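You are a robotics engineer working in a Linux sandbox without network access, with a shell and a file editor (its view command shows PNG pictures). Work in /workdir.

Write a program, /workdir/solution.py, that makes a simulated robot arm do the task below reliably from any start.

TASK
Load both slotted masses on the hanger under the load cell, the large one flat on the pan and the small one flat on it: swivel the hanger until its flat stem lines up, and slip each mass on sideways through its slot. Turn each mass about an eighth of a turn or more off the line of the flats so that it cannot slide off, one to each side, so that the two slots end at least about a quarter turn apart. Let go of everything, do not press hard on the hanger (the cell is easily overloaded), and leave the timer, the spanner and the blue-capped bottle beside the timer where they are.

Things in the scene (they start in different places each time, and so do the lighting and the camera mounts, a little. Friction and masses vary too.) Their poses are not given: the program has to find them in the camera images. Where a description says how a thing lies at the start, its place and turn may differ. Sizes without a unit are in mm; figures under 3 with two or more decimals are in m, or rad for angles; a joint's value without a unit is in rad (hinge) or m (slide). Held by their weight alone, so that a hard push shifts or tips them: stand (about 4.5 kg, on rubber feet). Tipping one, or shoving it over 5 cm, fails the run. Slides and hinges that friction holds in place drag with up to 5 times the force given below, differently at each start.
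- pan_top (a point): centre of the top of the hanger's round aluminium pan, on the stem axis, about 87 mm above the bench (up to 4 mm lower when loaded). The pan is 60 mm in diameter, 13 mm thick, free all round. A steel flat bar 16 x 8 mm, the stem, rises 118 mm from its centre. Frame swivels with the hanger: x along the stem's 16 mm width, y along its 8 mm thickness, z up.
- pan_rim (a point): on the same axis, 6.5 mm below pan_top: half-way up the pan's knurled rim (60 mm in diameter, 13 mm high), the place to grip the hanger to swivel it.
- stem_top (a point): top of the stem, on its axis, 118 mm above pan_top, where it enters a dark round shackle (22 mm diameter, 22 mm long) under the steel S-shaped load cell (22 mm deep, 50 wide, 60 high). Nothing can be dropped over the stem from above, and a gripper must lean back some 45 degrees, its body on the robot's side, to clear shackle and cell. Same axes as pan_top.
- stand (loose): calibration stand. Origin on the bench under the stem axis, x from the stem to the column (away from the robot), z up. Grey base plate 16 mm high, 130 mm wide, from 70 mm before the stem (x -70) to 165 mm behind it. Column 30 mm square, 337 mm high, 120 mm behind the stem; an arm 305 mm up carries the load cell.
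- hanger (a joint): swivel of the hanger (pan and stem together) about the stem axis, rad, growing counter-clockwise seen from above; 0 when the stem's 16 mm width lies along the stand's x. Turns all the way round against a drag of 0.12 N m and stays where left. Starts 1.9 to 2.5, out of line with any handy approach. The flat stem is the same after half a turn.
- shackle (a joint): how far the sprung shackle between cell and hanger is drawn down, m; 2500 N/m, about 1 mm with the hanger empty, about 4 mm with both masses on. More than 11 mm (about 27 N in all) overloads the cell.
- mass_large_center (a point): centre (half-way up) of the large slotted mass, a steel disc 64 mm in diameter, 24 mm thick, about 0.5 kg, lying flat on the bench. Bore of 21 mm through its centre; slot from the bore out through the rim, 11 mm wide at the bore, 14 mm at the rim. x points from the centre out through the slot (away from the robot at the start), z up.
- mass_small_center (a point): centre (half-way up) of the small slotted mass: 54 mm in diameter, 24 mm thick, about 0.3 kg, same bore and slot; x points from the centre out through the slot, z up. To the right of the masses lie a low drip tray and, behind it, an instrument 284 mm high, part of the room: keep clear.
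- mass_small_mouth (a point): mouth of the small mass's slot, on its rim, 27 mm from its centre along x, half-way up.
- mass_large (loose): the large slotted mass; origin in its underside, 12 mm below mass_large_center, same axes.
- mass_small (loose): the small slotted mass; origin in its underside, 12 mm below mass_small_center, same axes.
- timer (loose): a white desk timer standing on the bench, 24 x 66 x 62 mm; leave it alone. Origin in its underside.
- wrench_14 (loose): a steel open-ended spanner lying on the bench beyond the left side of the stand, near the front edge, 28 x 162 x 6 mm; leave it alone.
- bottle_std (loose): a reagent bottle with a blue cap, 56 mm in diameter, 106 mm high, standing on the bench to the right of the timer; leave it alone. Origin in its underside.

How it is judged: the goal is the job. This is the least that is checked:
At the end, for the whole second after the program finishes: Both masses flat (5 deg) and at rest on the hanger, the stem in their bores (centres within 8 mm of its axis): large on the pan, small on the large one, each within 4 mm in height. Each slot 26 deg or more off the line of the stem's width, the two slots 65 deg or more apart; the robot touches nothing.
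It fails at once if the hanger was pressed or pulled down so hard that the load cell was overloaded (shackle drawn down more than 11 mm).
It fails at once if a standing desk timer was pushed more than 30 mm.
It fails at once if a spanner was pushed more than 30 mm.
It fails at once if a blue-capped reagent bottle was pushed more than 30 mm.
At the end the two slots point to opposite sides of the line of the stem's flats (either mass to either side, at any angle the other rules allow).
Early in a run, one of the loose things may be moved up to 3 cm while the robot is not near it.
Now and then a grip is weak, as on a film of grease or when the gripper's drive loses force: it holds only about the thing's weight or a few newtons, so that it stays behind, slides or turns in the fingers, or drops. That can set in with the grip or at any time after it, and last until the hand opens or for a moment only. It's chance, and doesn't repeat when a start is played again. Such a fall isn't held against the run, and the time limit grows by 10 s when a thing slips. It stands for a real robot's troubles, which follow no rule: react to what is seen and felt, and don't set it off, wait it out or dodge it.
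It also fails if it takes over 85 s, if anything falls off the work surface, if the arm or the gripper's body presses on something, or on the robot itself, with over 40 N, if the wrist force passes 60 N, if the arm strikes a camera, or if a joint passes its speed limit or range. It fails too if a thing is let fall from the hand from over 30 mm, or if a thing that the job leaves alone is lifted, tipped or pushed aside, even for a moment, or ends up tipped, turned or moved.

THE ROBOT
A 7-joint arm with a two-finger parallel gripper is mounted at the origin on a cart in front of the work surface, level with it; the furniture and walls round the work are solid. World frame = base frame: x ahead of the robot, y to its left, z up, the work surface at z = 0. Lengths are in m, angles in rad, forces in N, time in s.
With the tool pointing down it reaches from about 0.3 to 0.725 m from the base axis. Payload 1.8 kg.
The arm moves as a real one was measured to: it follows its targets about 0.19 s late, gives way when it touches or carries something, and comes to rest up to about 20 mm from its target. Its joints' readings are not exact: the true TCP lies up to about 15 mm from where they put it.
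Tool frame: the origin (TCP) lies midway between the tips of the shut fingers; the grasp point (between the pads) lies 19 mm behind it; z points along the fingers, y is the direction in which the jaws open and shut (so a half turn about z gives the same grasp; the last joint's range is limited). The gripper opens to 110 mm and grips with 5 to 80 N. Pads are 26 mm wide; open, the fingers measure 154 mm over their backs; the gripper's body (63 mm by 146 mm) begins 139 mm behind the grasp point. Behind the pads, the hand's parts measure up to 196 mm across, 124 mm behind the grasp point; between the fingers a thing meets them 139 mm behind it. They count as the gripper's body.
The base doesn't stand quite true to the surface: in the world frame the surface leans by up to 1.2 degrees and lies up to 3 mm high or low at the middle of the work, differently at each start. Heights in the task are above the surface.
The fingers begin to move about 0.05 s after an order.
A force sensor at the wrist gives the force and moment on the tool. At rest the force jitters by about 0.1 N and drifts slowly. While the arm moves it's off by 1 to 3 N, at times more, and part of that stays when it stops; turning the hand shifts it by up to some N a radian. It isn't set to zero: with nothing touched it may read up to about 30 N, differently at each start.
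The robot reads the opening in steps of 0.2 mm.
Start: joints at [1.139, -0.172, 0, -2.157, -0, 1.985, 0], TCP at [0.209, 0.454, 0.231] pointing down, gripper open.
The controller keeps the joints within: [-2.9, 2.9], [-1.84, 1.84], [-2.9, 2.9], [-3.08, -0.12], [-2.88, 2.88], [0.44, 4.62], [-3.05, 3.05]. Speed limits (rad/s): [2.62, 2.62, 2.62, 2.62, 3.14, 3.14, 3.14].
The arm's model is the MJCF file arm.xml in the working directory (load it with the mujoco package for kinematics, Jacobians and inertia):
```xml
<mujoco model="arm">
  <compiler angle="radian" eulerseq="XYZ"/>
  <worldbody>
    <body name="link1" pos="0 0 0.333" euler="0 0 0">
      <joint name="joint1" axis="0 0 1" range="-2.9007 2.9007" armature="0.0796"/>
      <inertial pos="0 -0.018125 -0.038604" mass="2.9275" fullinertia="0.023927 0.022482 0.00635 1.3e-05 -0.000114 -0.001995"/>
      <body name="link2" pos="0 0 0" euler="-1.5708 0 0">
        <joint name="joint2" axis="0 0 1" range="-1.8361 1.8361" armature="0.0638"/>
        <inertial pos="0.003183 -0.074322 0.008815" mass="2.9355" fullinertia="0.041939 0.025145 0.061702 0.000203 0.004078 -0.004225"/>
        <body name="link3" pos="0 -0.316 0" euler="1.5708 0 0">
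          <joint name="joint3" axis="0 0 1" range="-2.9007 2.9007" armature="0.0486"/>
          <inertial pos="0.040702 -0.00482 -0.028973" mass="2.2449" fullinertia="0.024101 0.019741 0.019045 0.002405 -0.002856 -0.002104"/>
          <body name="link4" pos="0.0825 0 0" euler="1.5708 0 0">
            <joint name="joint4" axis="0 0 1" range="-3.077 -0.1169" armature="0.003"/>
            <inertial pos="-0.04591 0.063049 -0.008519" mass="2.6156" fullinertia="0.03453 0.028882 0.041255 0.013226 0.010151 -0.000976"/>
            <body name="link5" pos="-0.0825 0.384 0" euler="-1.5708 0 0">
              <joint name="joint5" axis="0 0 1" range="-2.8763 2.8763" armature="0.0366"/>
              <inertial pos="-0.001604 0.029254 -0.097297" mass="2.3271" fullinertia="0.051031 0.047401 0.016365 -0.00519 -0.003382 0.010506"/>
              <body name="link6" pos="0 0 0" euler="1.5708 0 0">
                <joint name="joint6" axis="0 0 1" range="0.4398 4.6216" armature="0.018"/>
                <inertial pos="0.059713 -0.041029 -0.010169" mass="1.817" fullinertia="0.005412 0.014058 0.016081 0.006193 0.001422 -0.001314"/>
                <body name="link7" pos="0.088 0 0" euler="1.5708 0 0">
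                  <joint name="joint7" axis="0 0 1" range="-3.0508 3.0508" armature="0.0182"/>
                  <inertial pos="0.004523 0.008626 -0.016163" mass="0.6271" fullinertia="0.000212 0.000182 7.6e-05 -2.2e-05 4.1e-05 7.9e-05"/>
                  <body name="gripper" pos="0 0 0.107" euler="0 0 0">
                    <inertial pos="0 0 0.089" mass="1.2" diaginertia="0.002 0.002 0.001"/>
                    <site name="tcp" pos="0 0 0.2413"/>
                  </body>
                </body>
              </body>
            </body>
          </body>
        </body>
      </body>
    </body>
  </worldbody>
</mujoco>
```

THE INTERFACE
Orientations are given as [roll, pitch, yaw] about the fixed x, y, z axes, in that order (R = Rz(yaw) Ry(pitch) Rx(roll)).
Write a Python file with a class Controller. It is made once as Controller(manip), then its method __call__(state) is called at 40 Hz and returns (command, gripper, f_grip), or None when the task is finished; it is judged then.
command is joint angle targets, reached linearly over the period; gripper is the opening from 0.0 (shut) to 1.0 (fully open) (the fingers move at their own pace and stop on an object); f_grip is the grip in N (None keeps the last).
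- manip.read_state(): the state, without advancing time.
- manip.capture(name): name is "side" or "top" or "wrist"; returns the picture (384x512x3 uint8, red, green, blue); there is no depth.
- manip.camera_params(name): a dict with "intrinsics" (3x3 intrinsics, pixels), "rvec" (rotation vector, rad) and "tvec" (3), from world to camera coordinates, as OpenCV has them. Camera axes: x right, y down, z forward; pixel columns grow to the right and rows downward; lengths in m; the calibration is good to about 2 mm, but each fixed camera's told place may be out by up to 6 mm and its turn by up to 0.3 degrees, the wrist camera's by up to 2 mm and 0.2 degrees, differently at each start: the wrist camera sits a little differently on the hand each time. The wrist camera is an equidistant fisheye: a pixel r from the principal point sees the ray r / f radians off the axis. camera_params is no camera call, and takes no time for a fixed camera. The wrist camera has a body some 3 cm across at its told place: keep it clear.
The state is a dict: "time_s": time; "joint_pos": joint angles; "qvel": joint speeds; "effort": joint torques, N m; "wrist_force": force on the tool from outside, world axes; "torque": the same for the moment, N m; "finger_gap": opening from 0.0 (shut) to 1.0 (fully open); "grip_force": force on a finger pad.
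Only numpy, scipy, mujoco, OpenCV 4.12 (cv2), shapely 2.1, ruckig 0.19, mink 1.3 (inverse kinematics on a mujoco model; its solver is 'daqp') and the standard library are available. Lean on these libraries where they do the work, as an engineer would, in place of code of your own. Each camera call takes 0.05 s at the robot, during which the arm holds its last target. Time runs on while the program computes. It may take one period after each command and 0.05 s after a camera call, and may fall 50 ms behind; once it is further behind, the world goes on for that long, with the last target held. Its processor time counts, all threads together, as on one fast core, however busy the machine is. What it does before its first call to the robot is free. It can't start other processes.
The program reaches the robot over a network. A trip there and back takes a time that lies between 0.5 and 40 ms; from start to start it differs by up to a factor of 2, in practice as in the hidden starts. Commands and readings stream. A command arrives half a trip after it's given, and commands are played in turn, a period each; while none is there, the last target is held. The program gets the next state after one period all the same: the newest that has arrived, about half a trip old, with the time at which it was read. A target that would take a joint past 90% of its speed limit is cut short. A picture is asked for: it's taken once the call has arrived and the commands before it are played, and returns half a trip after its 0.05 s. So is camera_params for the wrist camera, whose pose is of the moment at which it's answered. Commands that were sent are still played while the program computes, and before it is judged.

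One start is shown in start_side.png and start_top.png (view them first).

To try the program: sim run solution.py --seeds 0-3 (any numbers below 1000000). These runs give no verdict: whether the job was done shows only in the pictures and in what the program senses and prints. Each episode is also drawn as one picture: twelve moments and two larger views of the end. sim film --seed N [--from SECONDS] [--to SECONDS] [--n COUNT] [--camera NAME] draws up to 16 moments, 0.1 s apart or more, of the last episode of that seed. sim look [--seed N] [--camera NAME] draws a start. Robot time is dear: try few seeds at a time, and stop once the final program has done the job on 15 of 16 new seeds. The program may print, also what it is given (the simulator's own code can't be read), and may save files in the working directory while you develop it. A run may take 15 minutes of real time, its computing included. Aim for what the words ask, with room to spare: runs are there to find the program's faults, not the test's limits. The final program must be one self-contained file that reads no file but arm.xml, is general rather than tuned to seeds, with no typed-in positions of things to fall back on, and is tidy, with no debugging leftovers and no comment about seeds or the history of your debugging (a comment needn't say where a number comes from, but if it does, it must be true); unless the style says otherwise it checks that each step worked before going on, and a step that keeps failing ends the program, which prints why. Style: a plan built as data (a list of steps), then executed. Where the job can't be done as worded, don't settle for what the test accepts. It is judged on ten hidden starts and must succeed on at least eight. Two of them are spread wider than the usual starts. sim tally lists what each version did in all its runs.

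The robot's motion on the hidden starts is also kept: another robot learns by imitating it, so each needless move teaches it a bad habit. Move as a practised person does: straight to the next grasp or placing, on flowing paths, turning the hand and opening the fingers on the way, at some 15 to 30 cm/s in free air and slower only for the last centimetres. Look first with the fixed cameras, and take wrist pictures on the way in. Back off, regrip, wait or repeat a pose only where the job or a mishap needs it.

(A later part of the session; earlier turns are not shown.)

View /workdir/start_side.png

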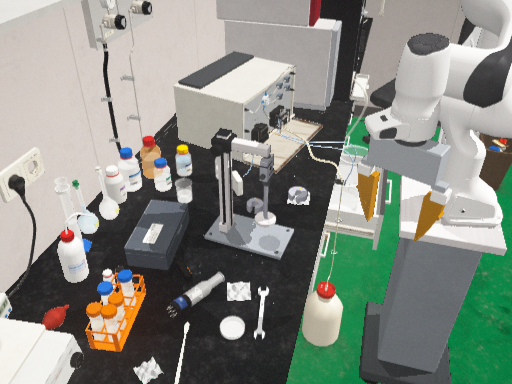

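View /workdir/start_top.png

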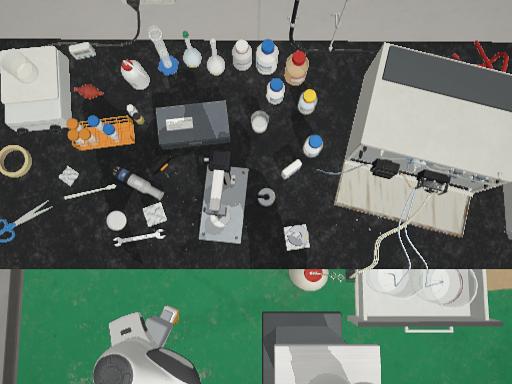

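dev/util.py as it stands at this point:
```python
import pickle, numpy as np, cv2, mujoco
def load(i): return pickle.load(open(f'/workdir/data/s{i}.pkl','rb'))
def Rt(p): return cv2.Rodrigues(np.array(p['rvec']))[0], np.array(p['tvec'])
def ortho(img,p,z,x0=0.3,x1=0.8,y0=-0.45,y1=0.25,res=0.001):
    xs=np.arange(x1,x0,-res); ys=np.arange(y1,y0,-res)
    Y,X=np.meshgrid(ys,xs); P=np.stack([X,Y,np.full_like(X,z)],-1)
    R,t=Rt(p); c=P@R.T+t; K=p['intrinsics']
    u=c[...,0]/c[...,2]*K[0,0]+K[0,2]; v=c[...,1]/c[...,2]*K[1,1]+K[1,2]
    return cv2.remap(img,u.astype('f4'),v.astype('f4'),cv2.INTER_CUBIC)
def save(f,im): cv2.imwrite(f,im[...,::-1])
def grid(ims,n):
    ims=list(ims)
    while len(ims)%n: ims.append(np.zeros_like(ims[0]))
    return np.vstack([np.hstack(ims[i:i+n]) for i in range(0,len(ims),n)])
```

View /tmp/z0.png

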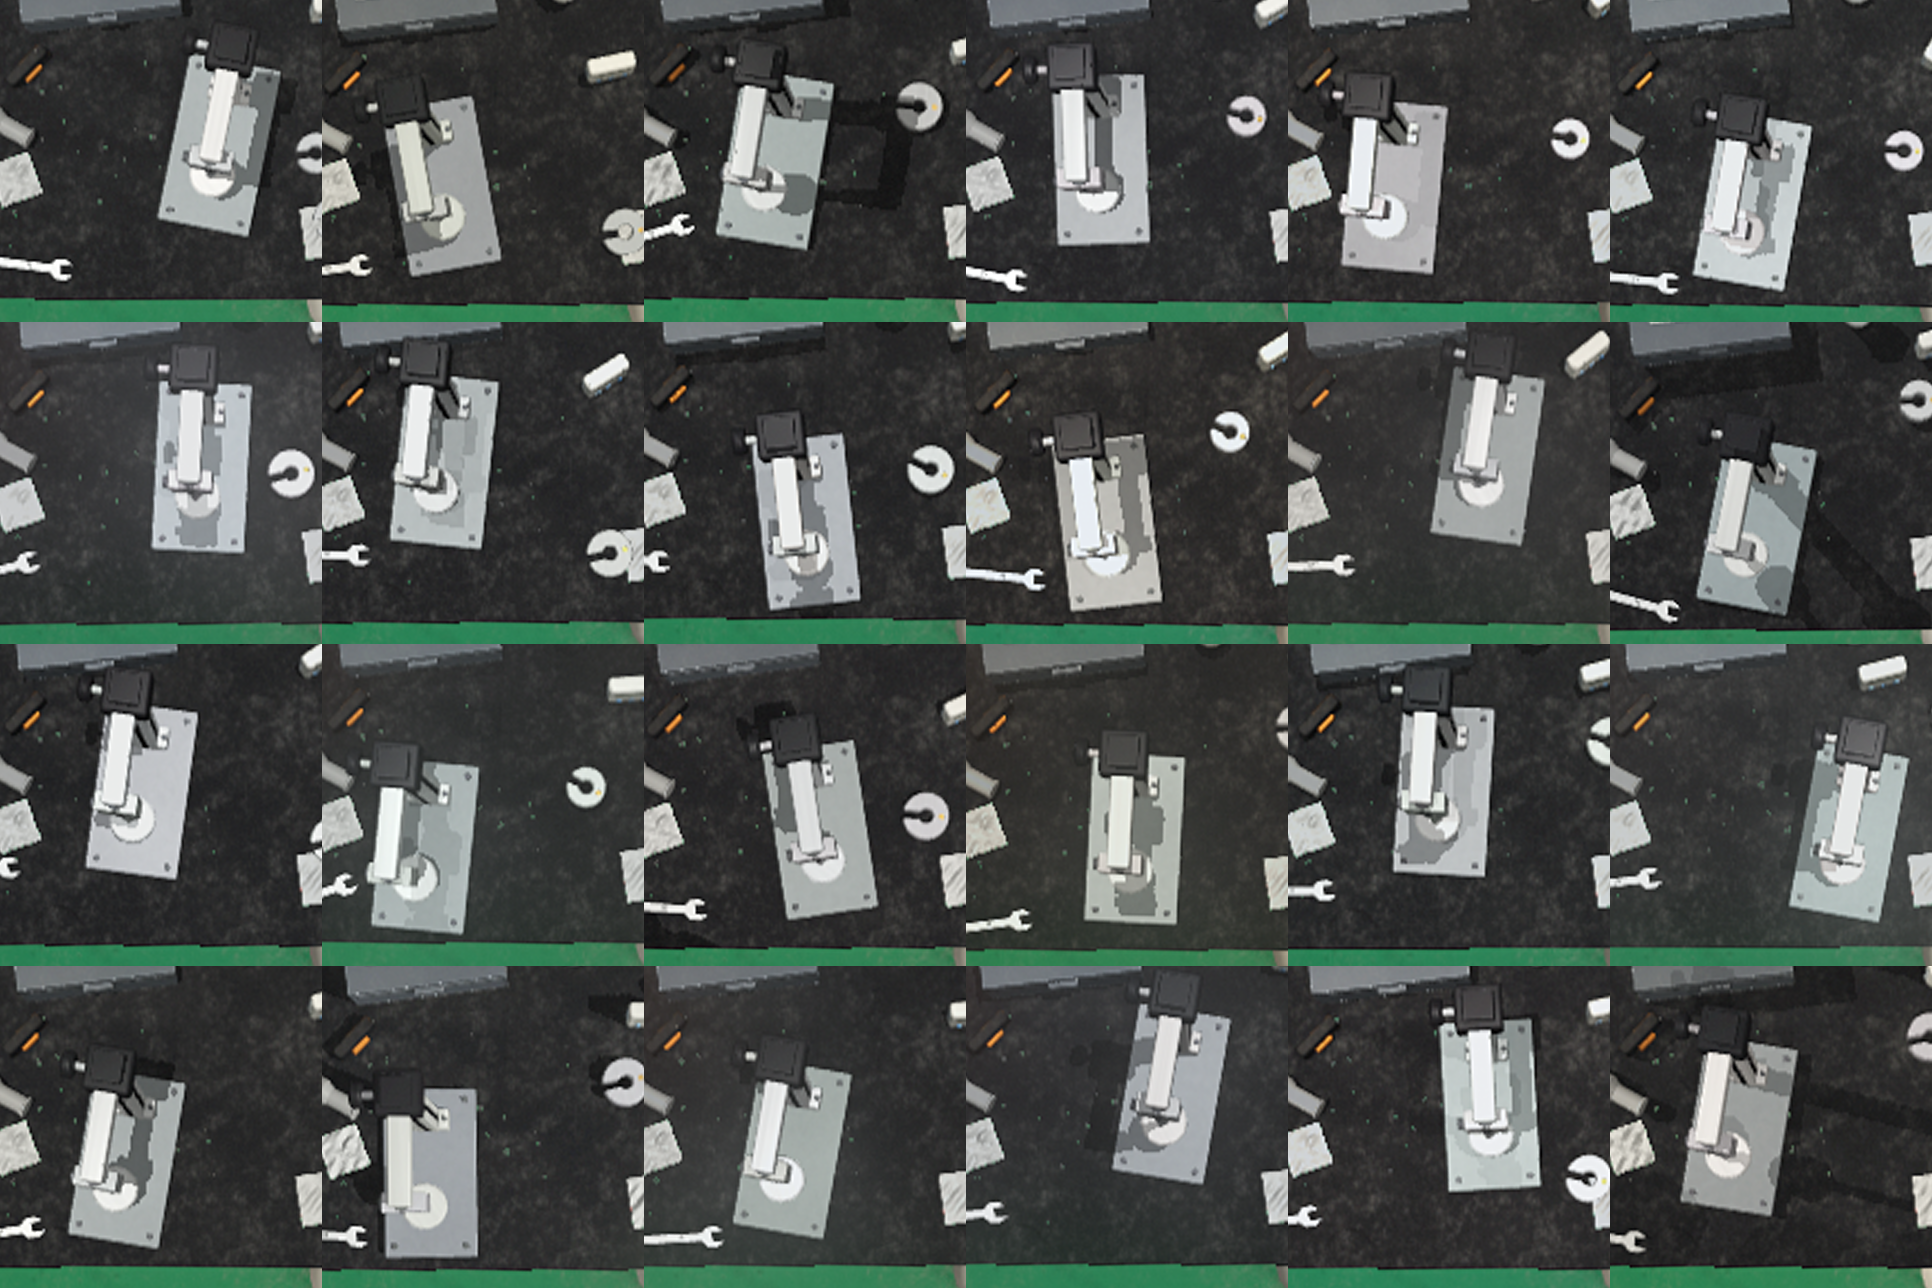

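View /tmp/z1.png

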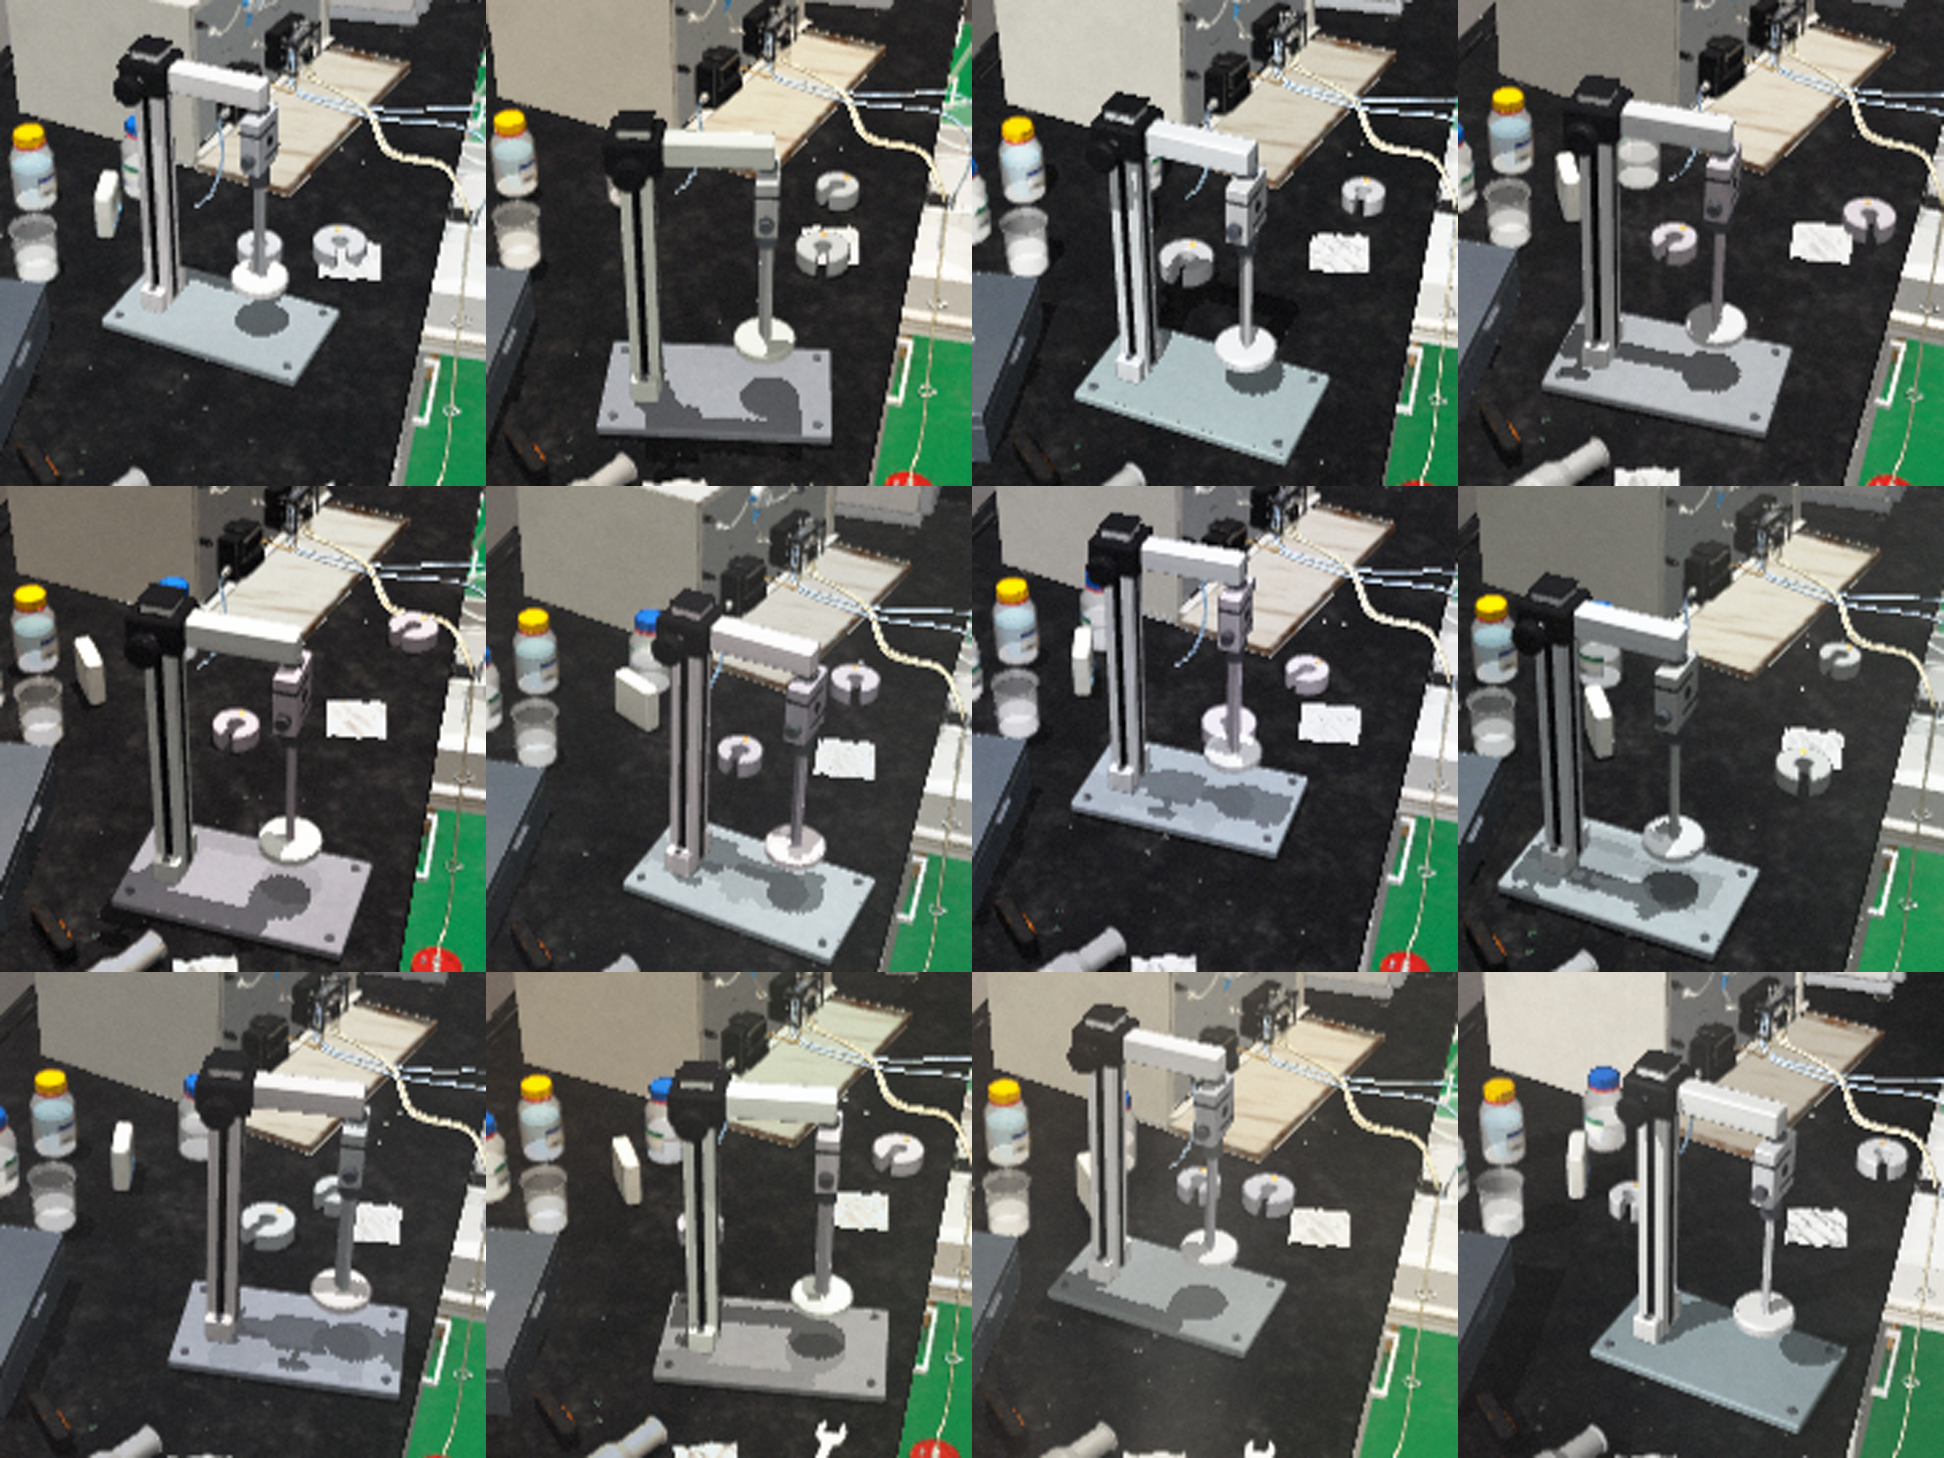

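```bash
cd /workdir/dev; cat > t1.py <<'E'
from util import *
def back(p,uv,z):
    R,t=Rt(p);K=p['intrinsics'];d=R.T@np.array([(uv[0]-K[0,2])/K[0,0],(uv[1]-K[1,2])/K[1,1],1]);o=-R.T@t
    return o+d*(z-o[2])/d[2]
def stand(img,p):
    res=.003;o=ortho(img,p,.016,0.3,0.9,-0.1,0.7,res).astype('f4').min(2);o=np.clip(o,40,110)
    best=None
    for a in np.radians(np.arange(-30,31,2)):
        g=np.arange(-64,65)*res;Y,X=np.meshgrid(-g,-g)
        x=X*np.cos(a)+Y*np.sin(a);y=-X*np.sin(a)+Y*np.cos(a)
        d=np.maximum(abs(x)-.1175,abs(y)-.065)
        i=((d<0)&(d>-.012)).astype('f4');e=((d>0)&(d<.012)).astype('f4')
        r=cv2.filter2D(o,-1,i/i.sum()-e/e.sum());k=np.unravel_index(r.argmax(),r.shape)
        if best is None or r[k]>best[0]: best=(r[k],.9-k[0]*res-.0475*np.cos(a),.7-k[1]*res-.0475*np.sin(a),np.degrees(a))
    return best
for i in range(24): print(i,np.round(stand(*load(i)['top']),3))
d=load(0)
save('/tmp/z0.png',np.hstack([ortho(*d['top'],.284,0.3,1.1,-0.6,0.2),ortho(*d['top'],.0,0.3,1.1,-0.6,0.2)]))
E
python t1.py
```

View /tmp/z0.png

```text
0 [ 54.398   0.551   0.254 -12.   ]
1 [53.295  0.493  0.374 10.   ]
2 [ 53.554   0.532   0.375 -10.   ]
3 [52.052  0.529  0.359  2.   ]
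4 [52.035  0.493  0.408 -6.   ]
5 [ 51.405   0.472   0.36  -10.   ]
6 [39.073  0.55   0.27  -2.   ]
7 [54.771  0.559  0.384 -6.   ]
8 [53.823  0.475  0.32   6.   ]
9 [51.492  0.472  0.347  6.   ]
10 [49.128  0.565  0.278 -8.   ]
11 [ 53.385   0.469   0.354 -10.   ]
12 [55.352  0.55   0.359 -8.   ]
13 [41.648  0.469  0.411 -6.   ]
14 [55.575  0.493  0.297  8.   ]
15 [48.207  0.481  0.318 -2.   ]
16 [52.405  0.547  0.337 -4.   ]
17 [ 39.161   0.49    0.225 -10.   ]
18 [ 54.089   0.484   0.381 -10.   ]
19 [52.572  0.462  0.397  0.   ]
20 [ 44.574   0.496   0.351 -10.   ]
21 [ 47.845   0.574   0.27  -10.   ]
22 [54.928  0.559  0.265  4.   ]
23 [ 55.777   0.529   0.378 -10.   ]
```

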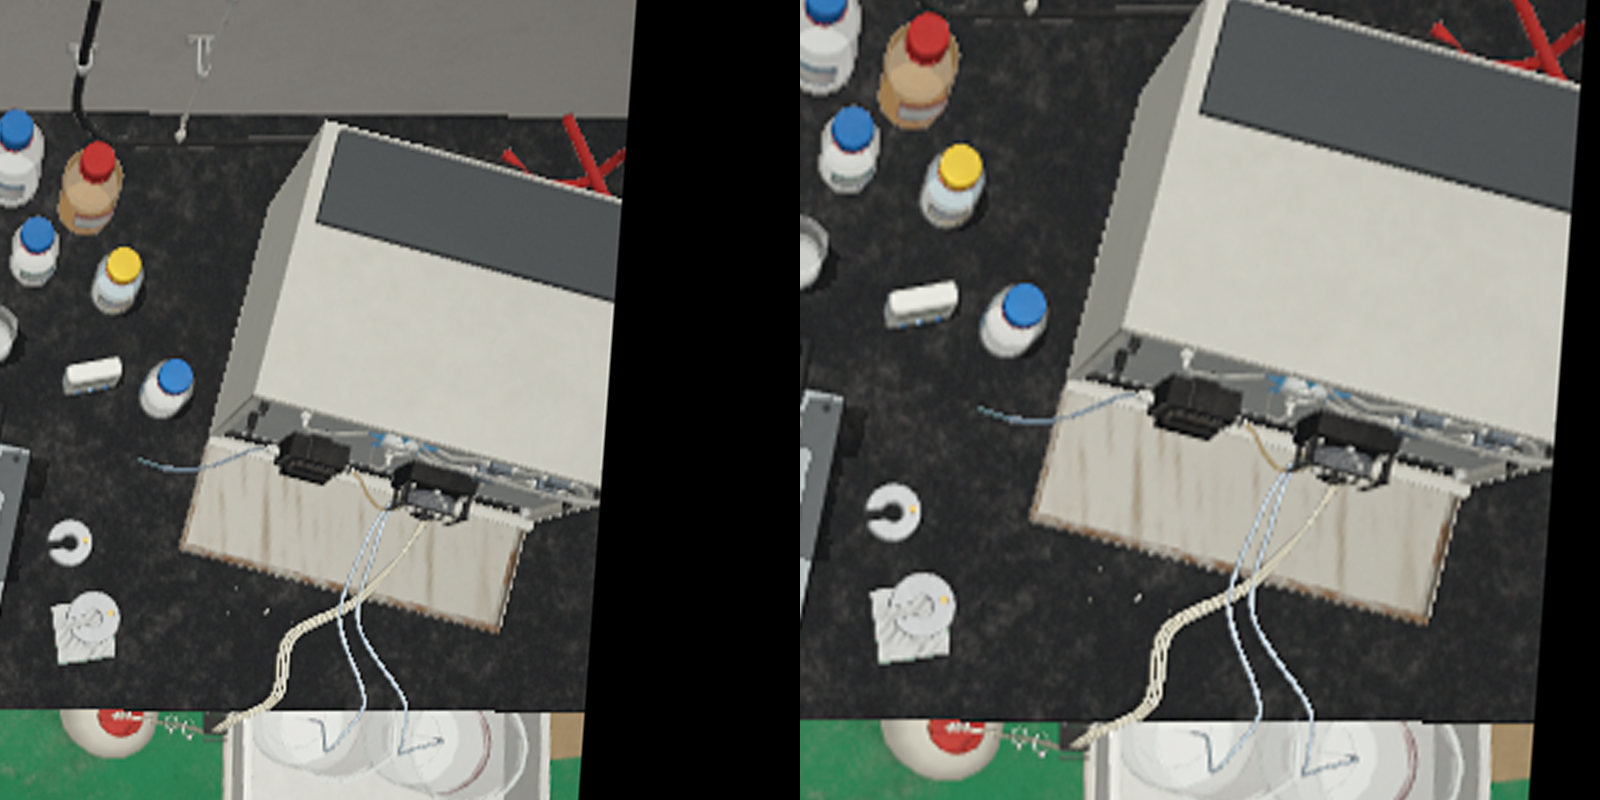

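```bash
cd /workdir/dev; cat > kin.py <<'E'
import numpy as np, mujoco, cv2
from scipy.spatial.transform import Rotation as Rot
M=mujoco.MjModel.from_xml_path('/workdir/arm.xml');D=mujoco.MjData(M)
def fk(q):
    D.qpos[:]=q;mujoco.mj_kinematics(M,D);return D.site_xpos[0].copy(),D.site_xmat[0].reshape(3,3).copy()
def jac(q):
    fk(q);mujoco.mj_comPos(M,D);J=np.zeros((6,7));mujoco.mj_jacSite(M,D,J[:3],J[3:],0);return J
def Rh(yaw,lean): return Rot.from_euler('ZYX',[yaw,-lean,np.pi]).as_matrix()
W=np.array([0.3,0,1,0,1,0,0.1])
def ik(q,p,R,gain=0.1):
    q=q.copy()
    for i in range(3):
        a,B=fk(q);J=jac(q);e=np.r_[p-a,cv2.Rodrigues(R@B.T)[0].ravel()]
        Ji=J.T@np.linalg.inv(J@J.T+1e-5*np.eye(6))
        q+=Ji@e
        if i==0:
            n=np.linalg.svd(J)[2][-1]; g=W*(q-np.array([np.arctan2(p[1],p[0]),0,0,0,0,0,0]))
            q-=n*np.clip(gain*n@g,-.01,.01)
    return q
Q0=np.array([1.139,-.172,0,-2.157,0,1.985,0])
if __name__=='__main__':
  np.set_printoptions(precision=2,suppress=True,linewidth=150)
  for S in ([.47,.23],[.47,.41],[.57,.38]):
    r=np.radians
    way=[[.209,.454,.231,r(65),0],[*S,.08,r(-40),r(45)]]+[[*S,.08,r(y),r(45)] for y in (-10,20,50,80,110)]+[[.45,-.08,.015,r(60),r(45)],[.68,.08,.015,r(50),r(45)],[.42,.1,.015,r(90),r(45)],[*S,.1,r(30),r(45)],[*S,.1,r(-20),r(45)]]
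    q=Q0.copy();print(S)
    for a,b in zip(way,way[1:]):
        mv=0;q0=q
        for s in np.linspace(0,1,60):
            x=np.array(a)*(1-s)+np.array(b)*s;qn=ik(q,x[:3],Rh(*x[3:]));mv+=abs(qn-q);q=qn
        print(np.array(b),q,mv,'%.3f'%np.linalg.svd(jac(q))[1][-1], D.xpos[4],D.xpos[6])
E
python kin.py
```

```text
[0.47, 0.23]
[ 0.47  0.23  0.08 -0.7   0.79] [ 0.37  0.16  0.49 -2.38 -1.12  2.14  2.37] [0.91 0.81 0.63 0.92 1.12 1.19 2.37] 0.181 [0.1  0.08 0.63] [0.28 0.31 0.37]
[ 0.47  0.23  0.08 -0.17  0.79] [ 0.58 -0.08  0.08 -2.67 -1.64  2.59  2.32] [0.25 0.24 0.41 0.3  0.53 0.45 0.08] 0.134 [0.04 0.04 0.65] [0.26 0.2  0.37]
[0.47 0.23 0.08 0.35 0.79] [ 0.72 -0.11 -0.29 -2.65 -2.74  2.94  2.79] [0.23 0.05 0.38 0.09 1.1  0.35 0.46] 0.086 [0.05 0.01 0.66] [0.3  0.14 0.38]
[0.47 0.23 0.08 0.87 0.79] [ 1.17 -0.16 -0.8  -2.68 -4.25  2.85  3.79] [0.58 0.06 0.55 0.08 1.51 0.15 1.01] 0.106 [ 0.06 -0.02  0.65] [0.3  0.11 0.38]
[0.47 0.23 0.08 1.4  0.79] [ 0.64  0.05 -0.54 -2.52 -5.01  2.33  3.96] [0.53 0.2  0.26 0.17 0.76 0.52 0.2 ] 0.156 [0.09 0.02 0.65] [0.37 0.04 0.37]
[0.47 0.23 0.08 1.92 0.79] [ 0.72  0.39 -0.72 -2.12 -5.26  1.81  3.77] [0.31 0.35 0.34 0.41 0.25 0.51 0.19] 0.165 [0.17 0.08 0.6 ] [0.49 0.03 0.38]
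[ 0.45 -0.08  0.01  1.05  0.79] [ 0.6   0.63 -1.25 -2.46 -4.84  1.72  3.57] [0.23 0.31 0.53 0.34 0.42 0.21 0.2 ] 0.131 [0.22 0.05 0.57] [ 0.32 -0.23  0.32]
[0.68 0.08 0.01 0.87 0.79] [ 1.    1.07 -1.24 -2.13 -4.25  1.76  4.17] [0.4  0.44 0.03 0.33 0.59 0.05 0.6 ] 0.196 [0.22 0.2  0.46] [ 0.48 -0.04  0.29]
[0.42 0.1  0.01 1.57 0.79] [ 1.16  1.47 -1.52 -2.44 -4.49  0.94  3.5 ] [0.15 0.4  0.27 0.32 0.25 0.83 0.67] 0.210 [0.2  0.25 0.36] [ 0.39 -0.09  0.32]
[0.47 0.23 0.1  0.52 0.79] [ 2.43  1.68 -1.49 -2.92 -3.93  1.89  5.19] [1.28 0.21 0.15 0.56 0.65 0.96 1.69] 0.146 [-0.18  0.27  0.29] [0.19 0.16 0.32]
[ 0.47  0.23  0.1  -0.35  0.79] [ 2.6   2.08 -1.47 -2.6  -4.65  1.92  6.67] [0.29 0.4  0.21 0.32 0.72 0.45 1.48] 0.167 [-0.19  0.21  0.17] [0.17 0.3  0.29]
[0.47, 0.41]
[ 0.47  0.41  0.08 -0.7   0.79] [ 1.08  0.5  -0.01 -1.83 -0.85  1.97  2.26] [0.55 0.81 0.39 0.95 0.95 1.11 2.26] 0.176 [0.11 0.2  0.57] [0.27 0.49 0.37]
[ 0.47  0.41  0.08 -0.17  0.79] [ 1.17  0.24 -0.2  -2.26 -1.24  2.44  2.18] [0.2  0.26 0.21 0.43 0.4  0.47 0.08] 0.195 [0.08 0.14 0.62] [0.25 0.38 0.36]
[0.47 0.41 0.08 0.35 0.79] [ 0.79  0.13 -0.04 -2.4  -2.01  2.84  2.32] [0.38 0.12 0.16 0.15 0.77 0.4  0.14] 0.110 [0.09 0.08 0.64] [0.3  0.28 0.37]
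[0.47 0.41 0.08 0.87 0.79] [-0.15  0.24  0.83 -2.28 -3.37  3.07  3.1 ] [0.93 0.12 0.87 0.12 1.36 0.24 0.78] 0.067 [0.14 0.04 0.63] [0.35 0.27 0.39]
[0.47 0.41 0.08 1.4  0.79] [-0.61  0.93  1.27 -1.94 -3.6   3.55  2.41] [0.48 0.68 0.44 0.34 0.28 0.48 0.7 ] 0.161 [ 0.26 -0.09  0.5 ] [0.49 0.2  0.37]
[0.47 0.41 0.08 1.92 0.79] [-0.25  1.22  1.09 -1.22 -3.37  4.19  1.67] [0.36 0.3  0.18 0.72 0.23 0.64 0.74] 0.097 [ 0.32 -0.01  0.41] [0.63 0.21 0.33]
[ 0.45 -0.08  0.01  1.05  0.79] [-1.44  0.89  0.78 -1.96 -2.89  3.88  1.08] [1.19 0.34 0.3  0.85 0.48 0.39 0.59] 0.164 [ 0.09 -0.27  0.49] [ 0.38 -0.36  0.23]
[0.68 0.08 0.01 0.87 0.79] [-0.65  0.9   0.45 -1.62 -2.34  3.71  1.2 ] [0.79 0.06 0.33 0.34 0.55 0.18 0.13] 0.105 [ 0.26 -0.15  0.47] [ 0.57 -0.18  0.24]
[0.42 0.1  0.01 1.57 0.79] [-0.55  0.71  0.15 -1.99 -2.38  4.11  0.54] [0.15 0.19 0.3  0.38 0.08 0.39 0.66] 0.162 [ 0.24 -0.13  0.52] [ 0.47 -0.2   0.21]
[0.47 0.41 0.1  0.52 0.79] [ 0.7   0.21  0.28 -2.62  0.73  3.69 -0.36] [1.25 0.61 0.29 1.08 3.11 0.44 0.91] 0.091 [0.09 0.11 0.63] [0.19 0.28 0.29]
[ 0.47  0.41  0.1  -0.35  0.79] [ 0.86  0.81  0.45 -1.56  1.91  4.38 -0.91] [0.5  0.6  0.47 1.06 1.18 0.69 0.55] 0.119 [0.16 0.24 0.5 ] [0.23 0.57 0.31]
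[0.57, 0.38]
[ 0.57  0.38  0.08 -0.7   0.79] [ 1.01  0.58 -0.12 -1.72 -0.85  2.08  2.12] [0.59 0.86 0.38 0.98 0.99 1.09 2.12] 0.164 [0.14 0.2  0.55] [0.36 0.46 0.36]
[ 0.57  0.38  0.08 -0.17  0.79] [ 1.11  0.35 -0.35 -2.14 -1.26  2.6   2.06] [0.18 0.23 0.23 0.42 0.42 0.53 0.08] 0.165 [0.11 0.15 0.6 ] [0.34 0.34 0.36]
[0.57 0.38 0.08 0.35 0.79] [ 0.61  0.28 -0.06 -2.18 -2.16  2.98  2.32] [0.49 0.08 0.29 0.11 0.9  0.38 0.26] 0.087 [0.14 0.09 0.61] [0.4  0.25 0.37]
[0.57 0.38 0.08 0.87 0.79] [-0.38  0.56  0.86 -1.99 -2.98  3.23  2.36] [1.   0.28 0.92 0.19 0.82 0.25 0.47] 0.118 [ 0.22 -0.02  0.57] [0.49 0.19 0.37]
[0.57 0.38 0.08 1.4  0.79] [-0.32  0.91  0.75 -1.49 -2.85  3.79  1.66] [0.23 0.35 0.21 0.5  0.13 0.56 0.7 ] 0.119 [ 0.29 -0.04  0.48] [0.61 0.13 0.33]
[0.57 0.38 0.08 1.92 0.79] [ 20.77   3.41  15.82   6.45   1.73  -4.83 -13.94] [27.63 14.5  23.35 25.78 16.92 17.44 28.72] 0.083 [ 0.01 -0.    0.01] [ 0.08 -0.23 -0.31]
[ 0.45 -0.08  0.01  1.05  0.79] [   3.5   -26.99 -161.65  136.2  -195.66   24.28   25.67] [345.54 192.02 361.64 218.68 336.34 207.66 263.67] 0.174 [0.31 0.03 0.23] [ 0.34 -0.36  0.21]
[0.68 0.08 0.01 0.87 0.79] [   3.73  -26.97 -161.84  136.65 -195.31   23.79   26.54] [0.24 0.06 0.19 0.46 0.34 0.49 0.86] 0.139 [0.3  0.1  0.25] [ 0.58 -0.17  0.25]
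[0.42 0.1  0.01 1.57 0.79] [   3.84  -27.51 -162.09  136.3  -194.78   24.52   26.35] [0.11 0.54 0.25 0.35 0.54 0.73 0.2 ] 0.151 [0.23 0.09 0.12] [ 0.5  -0.17  0.24]
[0.57 0.38 0.1  0.52 0.79] [   4.6   -27.34 -162.3   136.12 -195.37   23.65   27.65] [0.77 0.22 0.32 0.52 0.63 0.86 1.3 ] 0.180 [0.1  0.27 0.18] [0.43 0.24 0.4 ]
[ 0.57  0.38  0.1  -0.35  0.79] [   4.62  -27.11 -162.44  136.82 -196.25   23.43   28.89] [0.44 0.27 0.29 0.71 0.88 0.5  1.25] 0.102 [0.09 0.3  0.25] [0.4  0.49 0.4 ]
```

```bash
cd /workdir/dev; cat > kin2.py <<'E'
from kin import *
SH=np.array([0,0,.333])
def psi(q):
    fk(q);e=D.xpos[4]-SH;w=D.xpos[6]-SH;w=w/np.linalg.norm(w)
    l=np.cross([0,0,1],w);l/=np.linalg.norm(l);u=np.cross(w,l)
    return np.arctan2(e@l,e@u)
def ik2(q,p,R,ps,n=4):
    q=q.copy()
    for i in range(n):
        s=psi(q);g=np.array([(psi(q+1e-5*e)-s)/1e-5 for e in np.eye(7)])
        a,B=fk(q);J=np.vstack([jac(q),g*.2]);e=np.r_[p-a,cv2.Rodrigues(R@B.T)[0].ravel(),.2*(ps-s)]
        d=J.T@np.linalg.solve(J@J.T+1e-6*np.eye(7),e);q+=d*min(1,.3/abs(d).max())
    return q
if __name__=='__main__':
  np.set_printoptions(precision=2,suppress=True,linewidth=170);r=np.radians
  for ps in (25,40):
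    print('PSI',ps)
    for S in ([.46,.22,.09],[.46,.42,.09],[.58,.24,.09],[.58,.40,.09],[.41,.2,.09]):
        q=np.array([1.4,.6,-1,-2.4,1.5,2.2,-2.]);print(S)
        q=ik2(q,np.array(S),Rh(r(90),r(45)),r(ps),40)
        for y in range(90,-21,-2):
            qn=ik2(q,np.array(S),Rh(r(y),r(45)),r(ps));d=abs(qn-q).max()/r(2);q=qn
            if y%18==0: fk(q);print(' ',y,q,'%.1f'%d,D.xpos[6])
  for ps in (0,15,30):
    print('PSI',ps)
    for S in ([.4,-.1,.015],[.4,.15,.015],[.69,.08,.015],[.55,.03,.015]):
        q=np.array([1.,.6,-1,-2.4,1.5,2.2,-2.]);print(S)
        for y in (100,70,40,20):
            q=ik2(q,np.array(S),Rh(r(y),r(45)),r(ps),40);fk(q);print(' ',y,q,D.xpos[6])
E
python kin2.py
```

```text
PSI 25
[0.46, 0.22, 0.09]
  90 [ 1.41  0.44 -1.43 -2.41  1.35  1.85 -2.45] 0.0 [0.4  0.02 0.38]
  72 [ 1.85  0.44 -1.76 -2.63  1.59  2.04 -2.32] 1.4 [0.34 0.05 0.38]
  54 [ 2.27  0.47 -1.97 -2.78  1.88  2.31 -2.17] 1.2 [0.28 0.09 0.37]
  36 [ 2.53  0.47 -1.97 -2.81  2.26  2.65 -2.07] 1.3 [0.24 0.16 0.37]
  18 [ 2.51  0.44 -1.79 -2.68  2.76  2.98 -2.2 ] 2.1 [0.24 0.22 0.37]
  0 [ 2.45  0.45 -1.9  -2.65  4.17  3.11 -3.51] 5.5 [0.27 0.19 0.39]
  -18 [ 2.54  0.45 -1.82 -2.71  5.23  2.85 -4.2 ] 2.0 [0.23 0.21 0.37]
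[0.46, 0.42, 0.09]
  90 [ 1.6   0.47 -1.19 -2.29  1.58  2.08 -2.21] 0.0 [0.39 0.21 0.37]
  72 [ 1.94  0.44 -1.36 -2.44  1.85  2.34 -2.09] 1.0 [0.32 0.24 0.37]
  54 [ 2.15  0.44 -1.37 -2.47  2.15  2.65 -1.99] 1.0 [0.26 0.29 0.36]
  36 [ 2.14  0.47 -1.22 -2.35  2.5   2.99 -1.98] 1.4 [0.23 0.36 0.36]
  18 [ 2.06  0.45 -1.32 -2.33  4.31  3.16 -3.69] 6.7 [0.29 0.32 0.39]
  0 [ 2.16  0.46 -1.26 -2.4   5.3   2.88 -4.34] 1.7 [0.24 0.34 0.36]
  -18 [ 2.03  0.51 -1.04 -2.21  5.66  2.54 -4.37] 1.1 [0.22 0.41 0.36]
[0.58, 0.24, 0.09]
  90 [ 0.87  0.56 -0.92 -2.01  1.33  1.83 -2.32] 0.0 [0.52 0.04 0.38]
  72 [ 1.2   0.48 -1.15 -2.25  1.56  2.05 -2.22] 1.1 [0.45 0.06 0.37]
  54 [ 1.54  0.45 -1.33 -2.41  1.82  2.31 -2.1 ] 1.0 [0.39 0.11 0.37]
  36 [ 1.76  0.45 -1.36 -2.46  2.11  2.62 -1.99] 1.0 [0.35 0.18 0.36]
  18 [ 1.78  0.47 -1.22 -2.36  2.45  2.96 -1.95] 1.2 [0.34 0.25 0.36]
  0 [ 1.66  0.45 -1.27 -2.28  4.11  3.18 -3.51] 8.5 [0.39 0.21 0.39]
  -18 [ 1.79  0.46 -1.26 -2.39  5.25  2.91 -4.33] 1.9 [0.34 0.23 0.36]
[0.58, 0.4, 0.09]
  90 [ 1.06  0.61 -0.83 -1.92  1.46  1.99 -2.14] 0.0 [0.51 0.19 0.37]
  72 [ 1.34  0.53 -0.98 -2.12  1.69  2.25 -2.04] 0.9 [0.44 0.22 0.36]
  54 [ 1.57  0.51 -1.04 -2.21  1.94  2.55 -1.92] 1.0 [0.38 0.27 0.36]
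  36 [ 1.66  0.54 -0.98 -2.17  2.17  2.88 -1.78] 1.1 [0.34 0.33 0.35]
  18 [ 1.63  0.61 -0.82 -2.02  2.26  3.22 -1.54] 1.8 [0.32 0.41 0.33]
  0 [ 1.76  0.64 -0.77 -2.31  1.05  3.29  0.  ] 0.9 [0.23 0.36 0.25]
  -18 [ 1.85  0.61 -0.8  -2.5   0.45  3.26  0.79] 0.7 [0.19 0.32 0.23]
[0.41, 0.2, 0.09]
  90 [ 1.65  0.43 -1.7  -2.57  1.32  1.83 -2.51] 0.0 [0.36 0.   0.39]
  72 [ 2.1   0.48 -2.03 -2.79  1.56  2.02 -2.36] 1.4 [0.29 0.03 0.38]
  54 [ 2.54  0.56 -2.23 -2.95  1.86  2.3  -2.18] 1.3 [0.23 0.07 0.37]
  36 [ 2.86  0.56 -2.22 -2.97  2.28  2.68 -2.06] 1.5 [0.19 0.14 0.37]
  18 [ 2.85  0.5  -2.07 -2.82  2.87  3.   -2.28] 2.5 [0.19 0.2  0.38]
  0 [ 2.79  0.53 -2.18 -2.83  4.25  3.1  -3.58] 5.4 [0.22 0.16 0.39]
  -18 [ 2.89  0.5  -2.08 -2.87  5.27  2.82 -4.19] 1.8 [0.18 0.19 0.37]
PSI 40
[0.46, 0.22, 0.09]
  90 [ 1.45  0.69 -1.52 -2.41  1.48  1.62 -2.48] 0.0 [0.41 0.02 0.39]
  72 [ 1.77  0.7  -1.71 -2.64  1.7   1.81 -2.31] 1.1 [0.33 0.05 0.38]
  54 [ 2.13  0.72 -1.83 -2.8   1.95  2.08 -2.09] 1.1 [0.27 0.09 0.37]
  36 [ 2.41  0.72 -1.81 -2.85  2.22  2.46 -1.86] 1.3 [0.23 0.15 0.35]
  18 [ 2.48  0.7  -1.64 -2.75  2.44  2.84 -1.64] 1.2 [0.2  0.23 0.34]
  0 [ 2.37  0.71 -1.36 -2.6   2.29  3.17 -1.1 ] 4.2 [0.19 0.3  0.31]
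  -18 [ 2.5   0.7  -1.65 -2.8  -0.3   3.03  1.54] 20.2 [0.2  0.21 0.33]
[0.46, 0.42, 0.09]
  90 [ 1.73  0.71 -1.37 -2.29  1.72  1.86 -2.19] 0.0 [0.39 0.21 0.37]
  72 [ 2.02  0.7  -1.47 -2.46  1.94  2.12 -2.02] 0.9 [0.32 0.24 0.36]
  54 [ 2.24  0.7  -1.47 -2.51  2.15  2.45 -1.81] 1.1 [0.25 0.28 0.35]
  36 [ 2.3   0.72 -1.35 -2.43  2.28  2.81 -1.55] 1.1 [0.21 0.35 0.33]
  18 [ 2.27  0.77 -1.16 -2.34  1.93  3.12 -0.84] 4.3 [0.17 0.39 0.29]
  0 [ 2.32  0.72 -1.34 -2.48 -0.16  3.03  1.34] 1.8 [0.2  0.33 0.32]
  -18 [ 2.23  0.75 -1.23 -2.24 -0.17  2.64  1.61] 1.2 [0.2  0.41 0.34]
[0.58, 0.24, 0.09]
  90 [ 1.06  0.76 -1.19 -2.    1.5   1.63 -2.34] 0.0 [0.52 0.04 0.38]
  72 [ 1.34  0.72 -1.34 -2.25  1.7   1.84 -2.21] 0.9 [0.45 0.06 0.37]
  54 [ 1.63  0.7  -1.45 -2.43  1.91  2.09 -2.03] 0.9 [0.39 0.11 0.36]
  36 [ 1.85  0.7  -1.46 -2.49  2.12  2.42 -1.83] 1.1 [0.34 0.17 0.35]
  18 [ 1.94  0.72 -1.35 -2.43  2.26  2.78 -1.58] 1.1 [0.32 0.25 0.34]
  0 [ 1.91  0.77 -1.17 -2.33  2.02  3.1  -0.97] 3.6 [0.3  0.31 0.3 ]
  -18 [ 1.95  0.72 -1.32 -2.48 -0.12  3.07  1.27] 2.7 [0.3  0.24 0.32]
[0.58, 0.4, 0.09]
  90 [ 1.26  0.8  -1.12 -1.91  1.64  1.8  -2.14] 0.0 [0.51 0.19 0.37]
  72 [ 1.52  0.75 -1.23 -2.13  1.83  2.05 -2.  ] 0.9 [0.44 0.22 0.36]
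  54 [ 1.75  0.74 -1.27 -2.24  2.01  2.34 -1.81] 1.0 [0.37 0.26 0.35]
  36 [ 1.87  0.76 -1.21 -2.22  2.13  2.68 -1.56] 1.1 [0.33 0.33 0.34]
  18 [ 1.89  0.81 -1.09 -2.14  1.95  3.01 -1.04] 2.7 [0.29 0.39 0.3 ]
  0 [ 1.91  0.79 -1.11 -2.27  0.38  3.12  0.73] 7.8 [0.29 0.34 0.29]
  -18 [ 1.86  0.8  -1.11 -2.07 -0.14  2.74  1.44] 1.3 [0.31 0.4  0.33]
[0.41, 0.2, 0.09]
  90 [ 1.59  0.69 -1.67 -2.56  1.45  1.6  -2.55] 0.0 [0.36 0.01 0.39]
  72 [ 1.93  0.73 -1.88 -2.79  1.66  1.78 -2.35] 1.2 [0.29 0.03 0.38]
  54 [ 2.34  0.78 -2.01 -2.97  1.93  2.07 -2.1 ] 1.3 [0.22 0.07 0.37]
  36 [ 2.69  0.77 -1.98 -3.01  2.23  2.49 -1.84] 1.4 [0.17 0.13 0.35]
  18 [ 2.76  0.72 -1.78 -2.89  2.5   2.89 -1.64] 1.2 [0.15 0.21 0.34]
  0 [ 2.61  0.7  -1.47 -2.72  2.43  3.21 -1.16] 4.8 [0.14 0.28 0.31]
  -18 [ 2.77  0.63 -1.34 -3.07  0.98  3.21  0.69] 1.0 [0.07 0.18 0.26]
PSI 0
[0.4, -0.1, 0.015]
  100 [-0.64  0.43  0.   -2.1   0.53  1.86 -2.72] [ 0.4  -0.29  0.32]
  70 [-0.73  0.23  0.   -2.45  0.87  2.11 -2.64] [ 0.29 -0.27  0.32]
  40 [-0.7   0.01  0.   -2.78  1.39  2.35 -2.64] [ 0.23 -0.19  0.32]
  20 [-0.56 -0.11 -0.   -2.93  1.9   2.51 -2.71] [ 0.21 -0.13  0.32]
[0.4, 0.15, 0.015]
  100 [-0.12  0.22  0.   -2.47  0.94  2.15 -2.61] [ 0.39 -0.05  0.32]
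  70 [-0.05  0.01  0.   -2.78  1.5   2.4  -2.64] [ 0.29 -0.02  0.32]
  40 [ 0.21 -0.13 -0.   -2.94  2.4   2.63 -2.83] [0.24 0.05 0.32]
  20 [ 0.36 -0.14 -0.   -2.94  3.16  2.7  -3.15] [0.23 0.09 0.32]
[0.69, 0.08, 0.015]
  100 [-0.2   0.97  0.   -1.19  0.73  1.75 -2.24] [ 0.66 -0.14  0.3 ]
  70 [-0.17  0.62  0.   -1.83  1.1   2.25 -2.21] [ 0.55 -0.09  0.3 ]
  40 [-0.    0.45  0.   -2.12  1.73  2.66 -2.29] [ 0.49 -0.    0.3 ]
  20 [ 0.12  0.44  0.   -2.1   2.38  2.91 -2.56] [0.49 0.06 0.31]
[0.55, 0.03, 0.015]
  100 [-0.31  0.6   0.   -1.83  0.72  1.9  -2.49] [ 0.53 -0.17  0.31]
  70 [-0.31  0.36  0.   -2.26  1.14  2.25 -2.45] [ 0.43 -0.14  0.31]
  40 [-0.15  0.19  0.   -2.53  1.81  2.56 -2.54] [ 0.37 -0.06  0.31]
  20 [-0.01  0.14  0.   -2.57  2.46  2.73 -2.76] [ 0.36 -0.    0.32]
PSI 15
[0.4, -0.1, 0.015]
  100 [-0.1   0.51 -0.56 -2.08  0.74  1.73 -2.87] [ 0.41 -0.29  0.32]
  70 [ 0.11  0.35 -0.85 -2.43  1.06  1.92 -2.76] [ 0.3  -0.27  0.32]
  40 [ 0.82  0.26 -1.51 -2.77  1.51  2.12 -2.67] [ 0.23 -0.19  0.32]
  20 [ 1.47  0.29 -1.98 -2.96  1.94  2.28 -2.61] [ 0.2  -0.12  0.31]
[0.4, 0.15, 0.015]
  100 [ 0.74  0.35 -0.87 -2.44  1.13  1.94 -2.73] [ 0.4  -0.04  0.32]
  70 [ 1.49  0.26 -1.52 -2.78  1.61  2.16 -2.64] [ 0.29 -0.02  0.32]
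  40 [ 2.34  0.29 -2.03 -2.98  2.35  2.45 -2.58] [0.22 0.06 0.31]
  20 [ 2.55  0.29 -2.   -2.95  3.01  2.68 -2.71] [0.21 0.12 0.32]
[0.69, 0.08, 0.015]
  100 [-0.01  1.   -0.31 -1.17  0.97  1.64 -2.31] [ 0.66 -0.13  0.3 ]
  70 [ 0.19  0.67 -0.43 -1.81  1.32  2.07 -2.27] [ 0.56 -0.09  0.3 ]
  40 [ 0.5   0.52 -0.55 -2.13  1.84  2.45 -2.23] [ 0.49 -0.    0.3 ]
  20 [ 0.68  0.5  -0.57 -2.16  2.28  2.73 -2.25] [0.47 0.07 0.3 ]
[0.55, 0.03, 0.015]
  100 [ 0.06  0.65 -0.44 -1.81  0.94  1.75 -2.6 ] [ 0.54 -0.17  0.31]
  70 [ 0.31  0.44 -0.65 -2.25  1.32  2.04 -2.52] [ 0.43 -0.14  0.31]
  40 [ 0.81  0.32 -0.97 -2.55  1.88  2.34 -2.46] [ 0.36 -0.05  0.31]
  20 [ 1.13  0.3  -1.09 -2.62  2.37  2.57 -2.47] [0.35 0.01 0.31]
PSI 30
[0.4, -0.1, 0.015]
  100 [ 0.22  0.68 -0.92 -2.06  0.92  1.57 -2.99] [ 0.42 -0.28  0.32]
  70 [ 0.41  0.57 -1.17 -2.41  1.22  1.71 -2.84] [ 0.31 -0.27  0.32]
  40 [ 0.86  0.52 -1.53 -2.77  1.62  1.88 -2.67] [ 0.23 -0.19  0.32]
  20 [ 1.3   0.53 -1.76 -2.98  1.99  2.06 -2.51] [ 0.2  -0.12  0.31]
[0.4, 0.15, 0.015]
  100 [ 1.04  0.57 -1.18 -2.42  1.28  1.73 -2.8 ] [ 0.4  -0.04  0.32]
  70 [ 1.52  0.52 -1.54 -2.79  1.7   1.92 -2.62] [ 0.29 -0.02  0.32]
  40 [ 2.18  0.53 -1.76 -3.02  2.36  2.28 -2.37] [0.21 0.07 0.31]
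  20 [ 2.41  0.52 -1.67 -2.97  2.89  2.63 -2.3 ] [0.18 0.14 0.3 ]
[0.69, 0.08, 0.015]
  100 [ 0.15  1.07 -0.61 -1.16  1.2   1.52 -2.36] [ 0.66 -0.13  0.31]
  70 [ 0.46  0.8  -0.77 -1.8   1.51  1.88 -2.3 ] [ 0.56 -0.09  0.3 ]
  40 [ 0.83  0.68 -0.91 -2.15  1.94  2.25 -2.16] [ 0.48 -0.    0.3 ]
  20 [ 1.03  0.67 -0.93 -2.21  2.26  2.56 -2.04] [0.46 0.08 0.29]
[0.55, 0.03, 0.015]
  100 [ 0.34  0.78 -0.79 -1.79  1.13  1.58 -2.68] [ 0.54 -0.16  0.32]
  70 [ 0.64  0.63 -1.01 -2.24  1.48  1.82 -2.55] [ 0.44 -0.14  0.31]
  40 [ 1.1   0.55 -1.25 -2.57  1.96  2.11 -2.38] [ 0.36 -0.05  0.31]
  20 [ 1.39  0.54 -1.31 -2.66  2.35  2.39 -2.25] [0.33 0.02 0.3 ]
```

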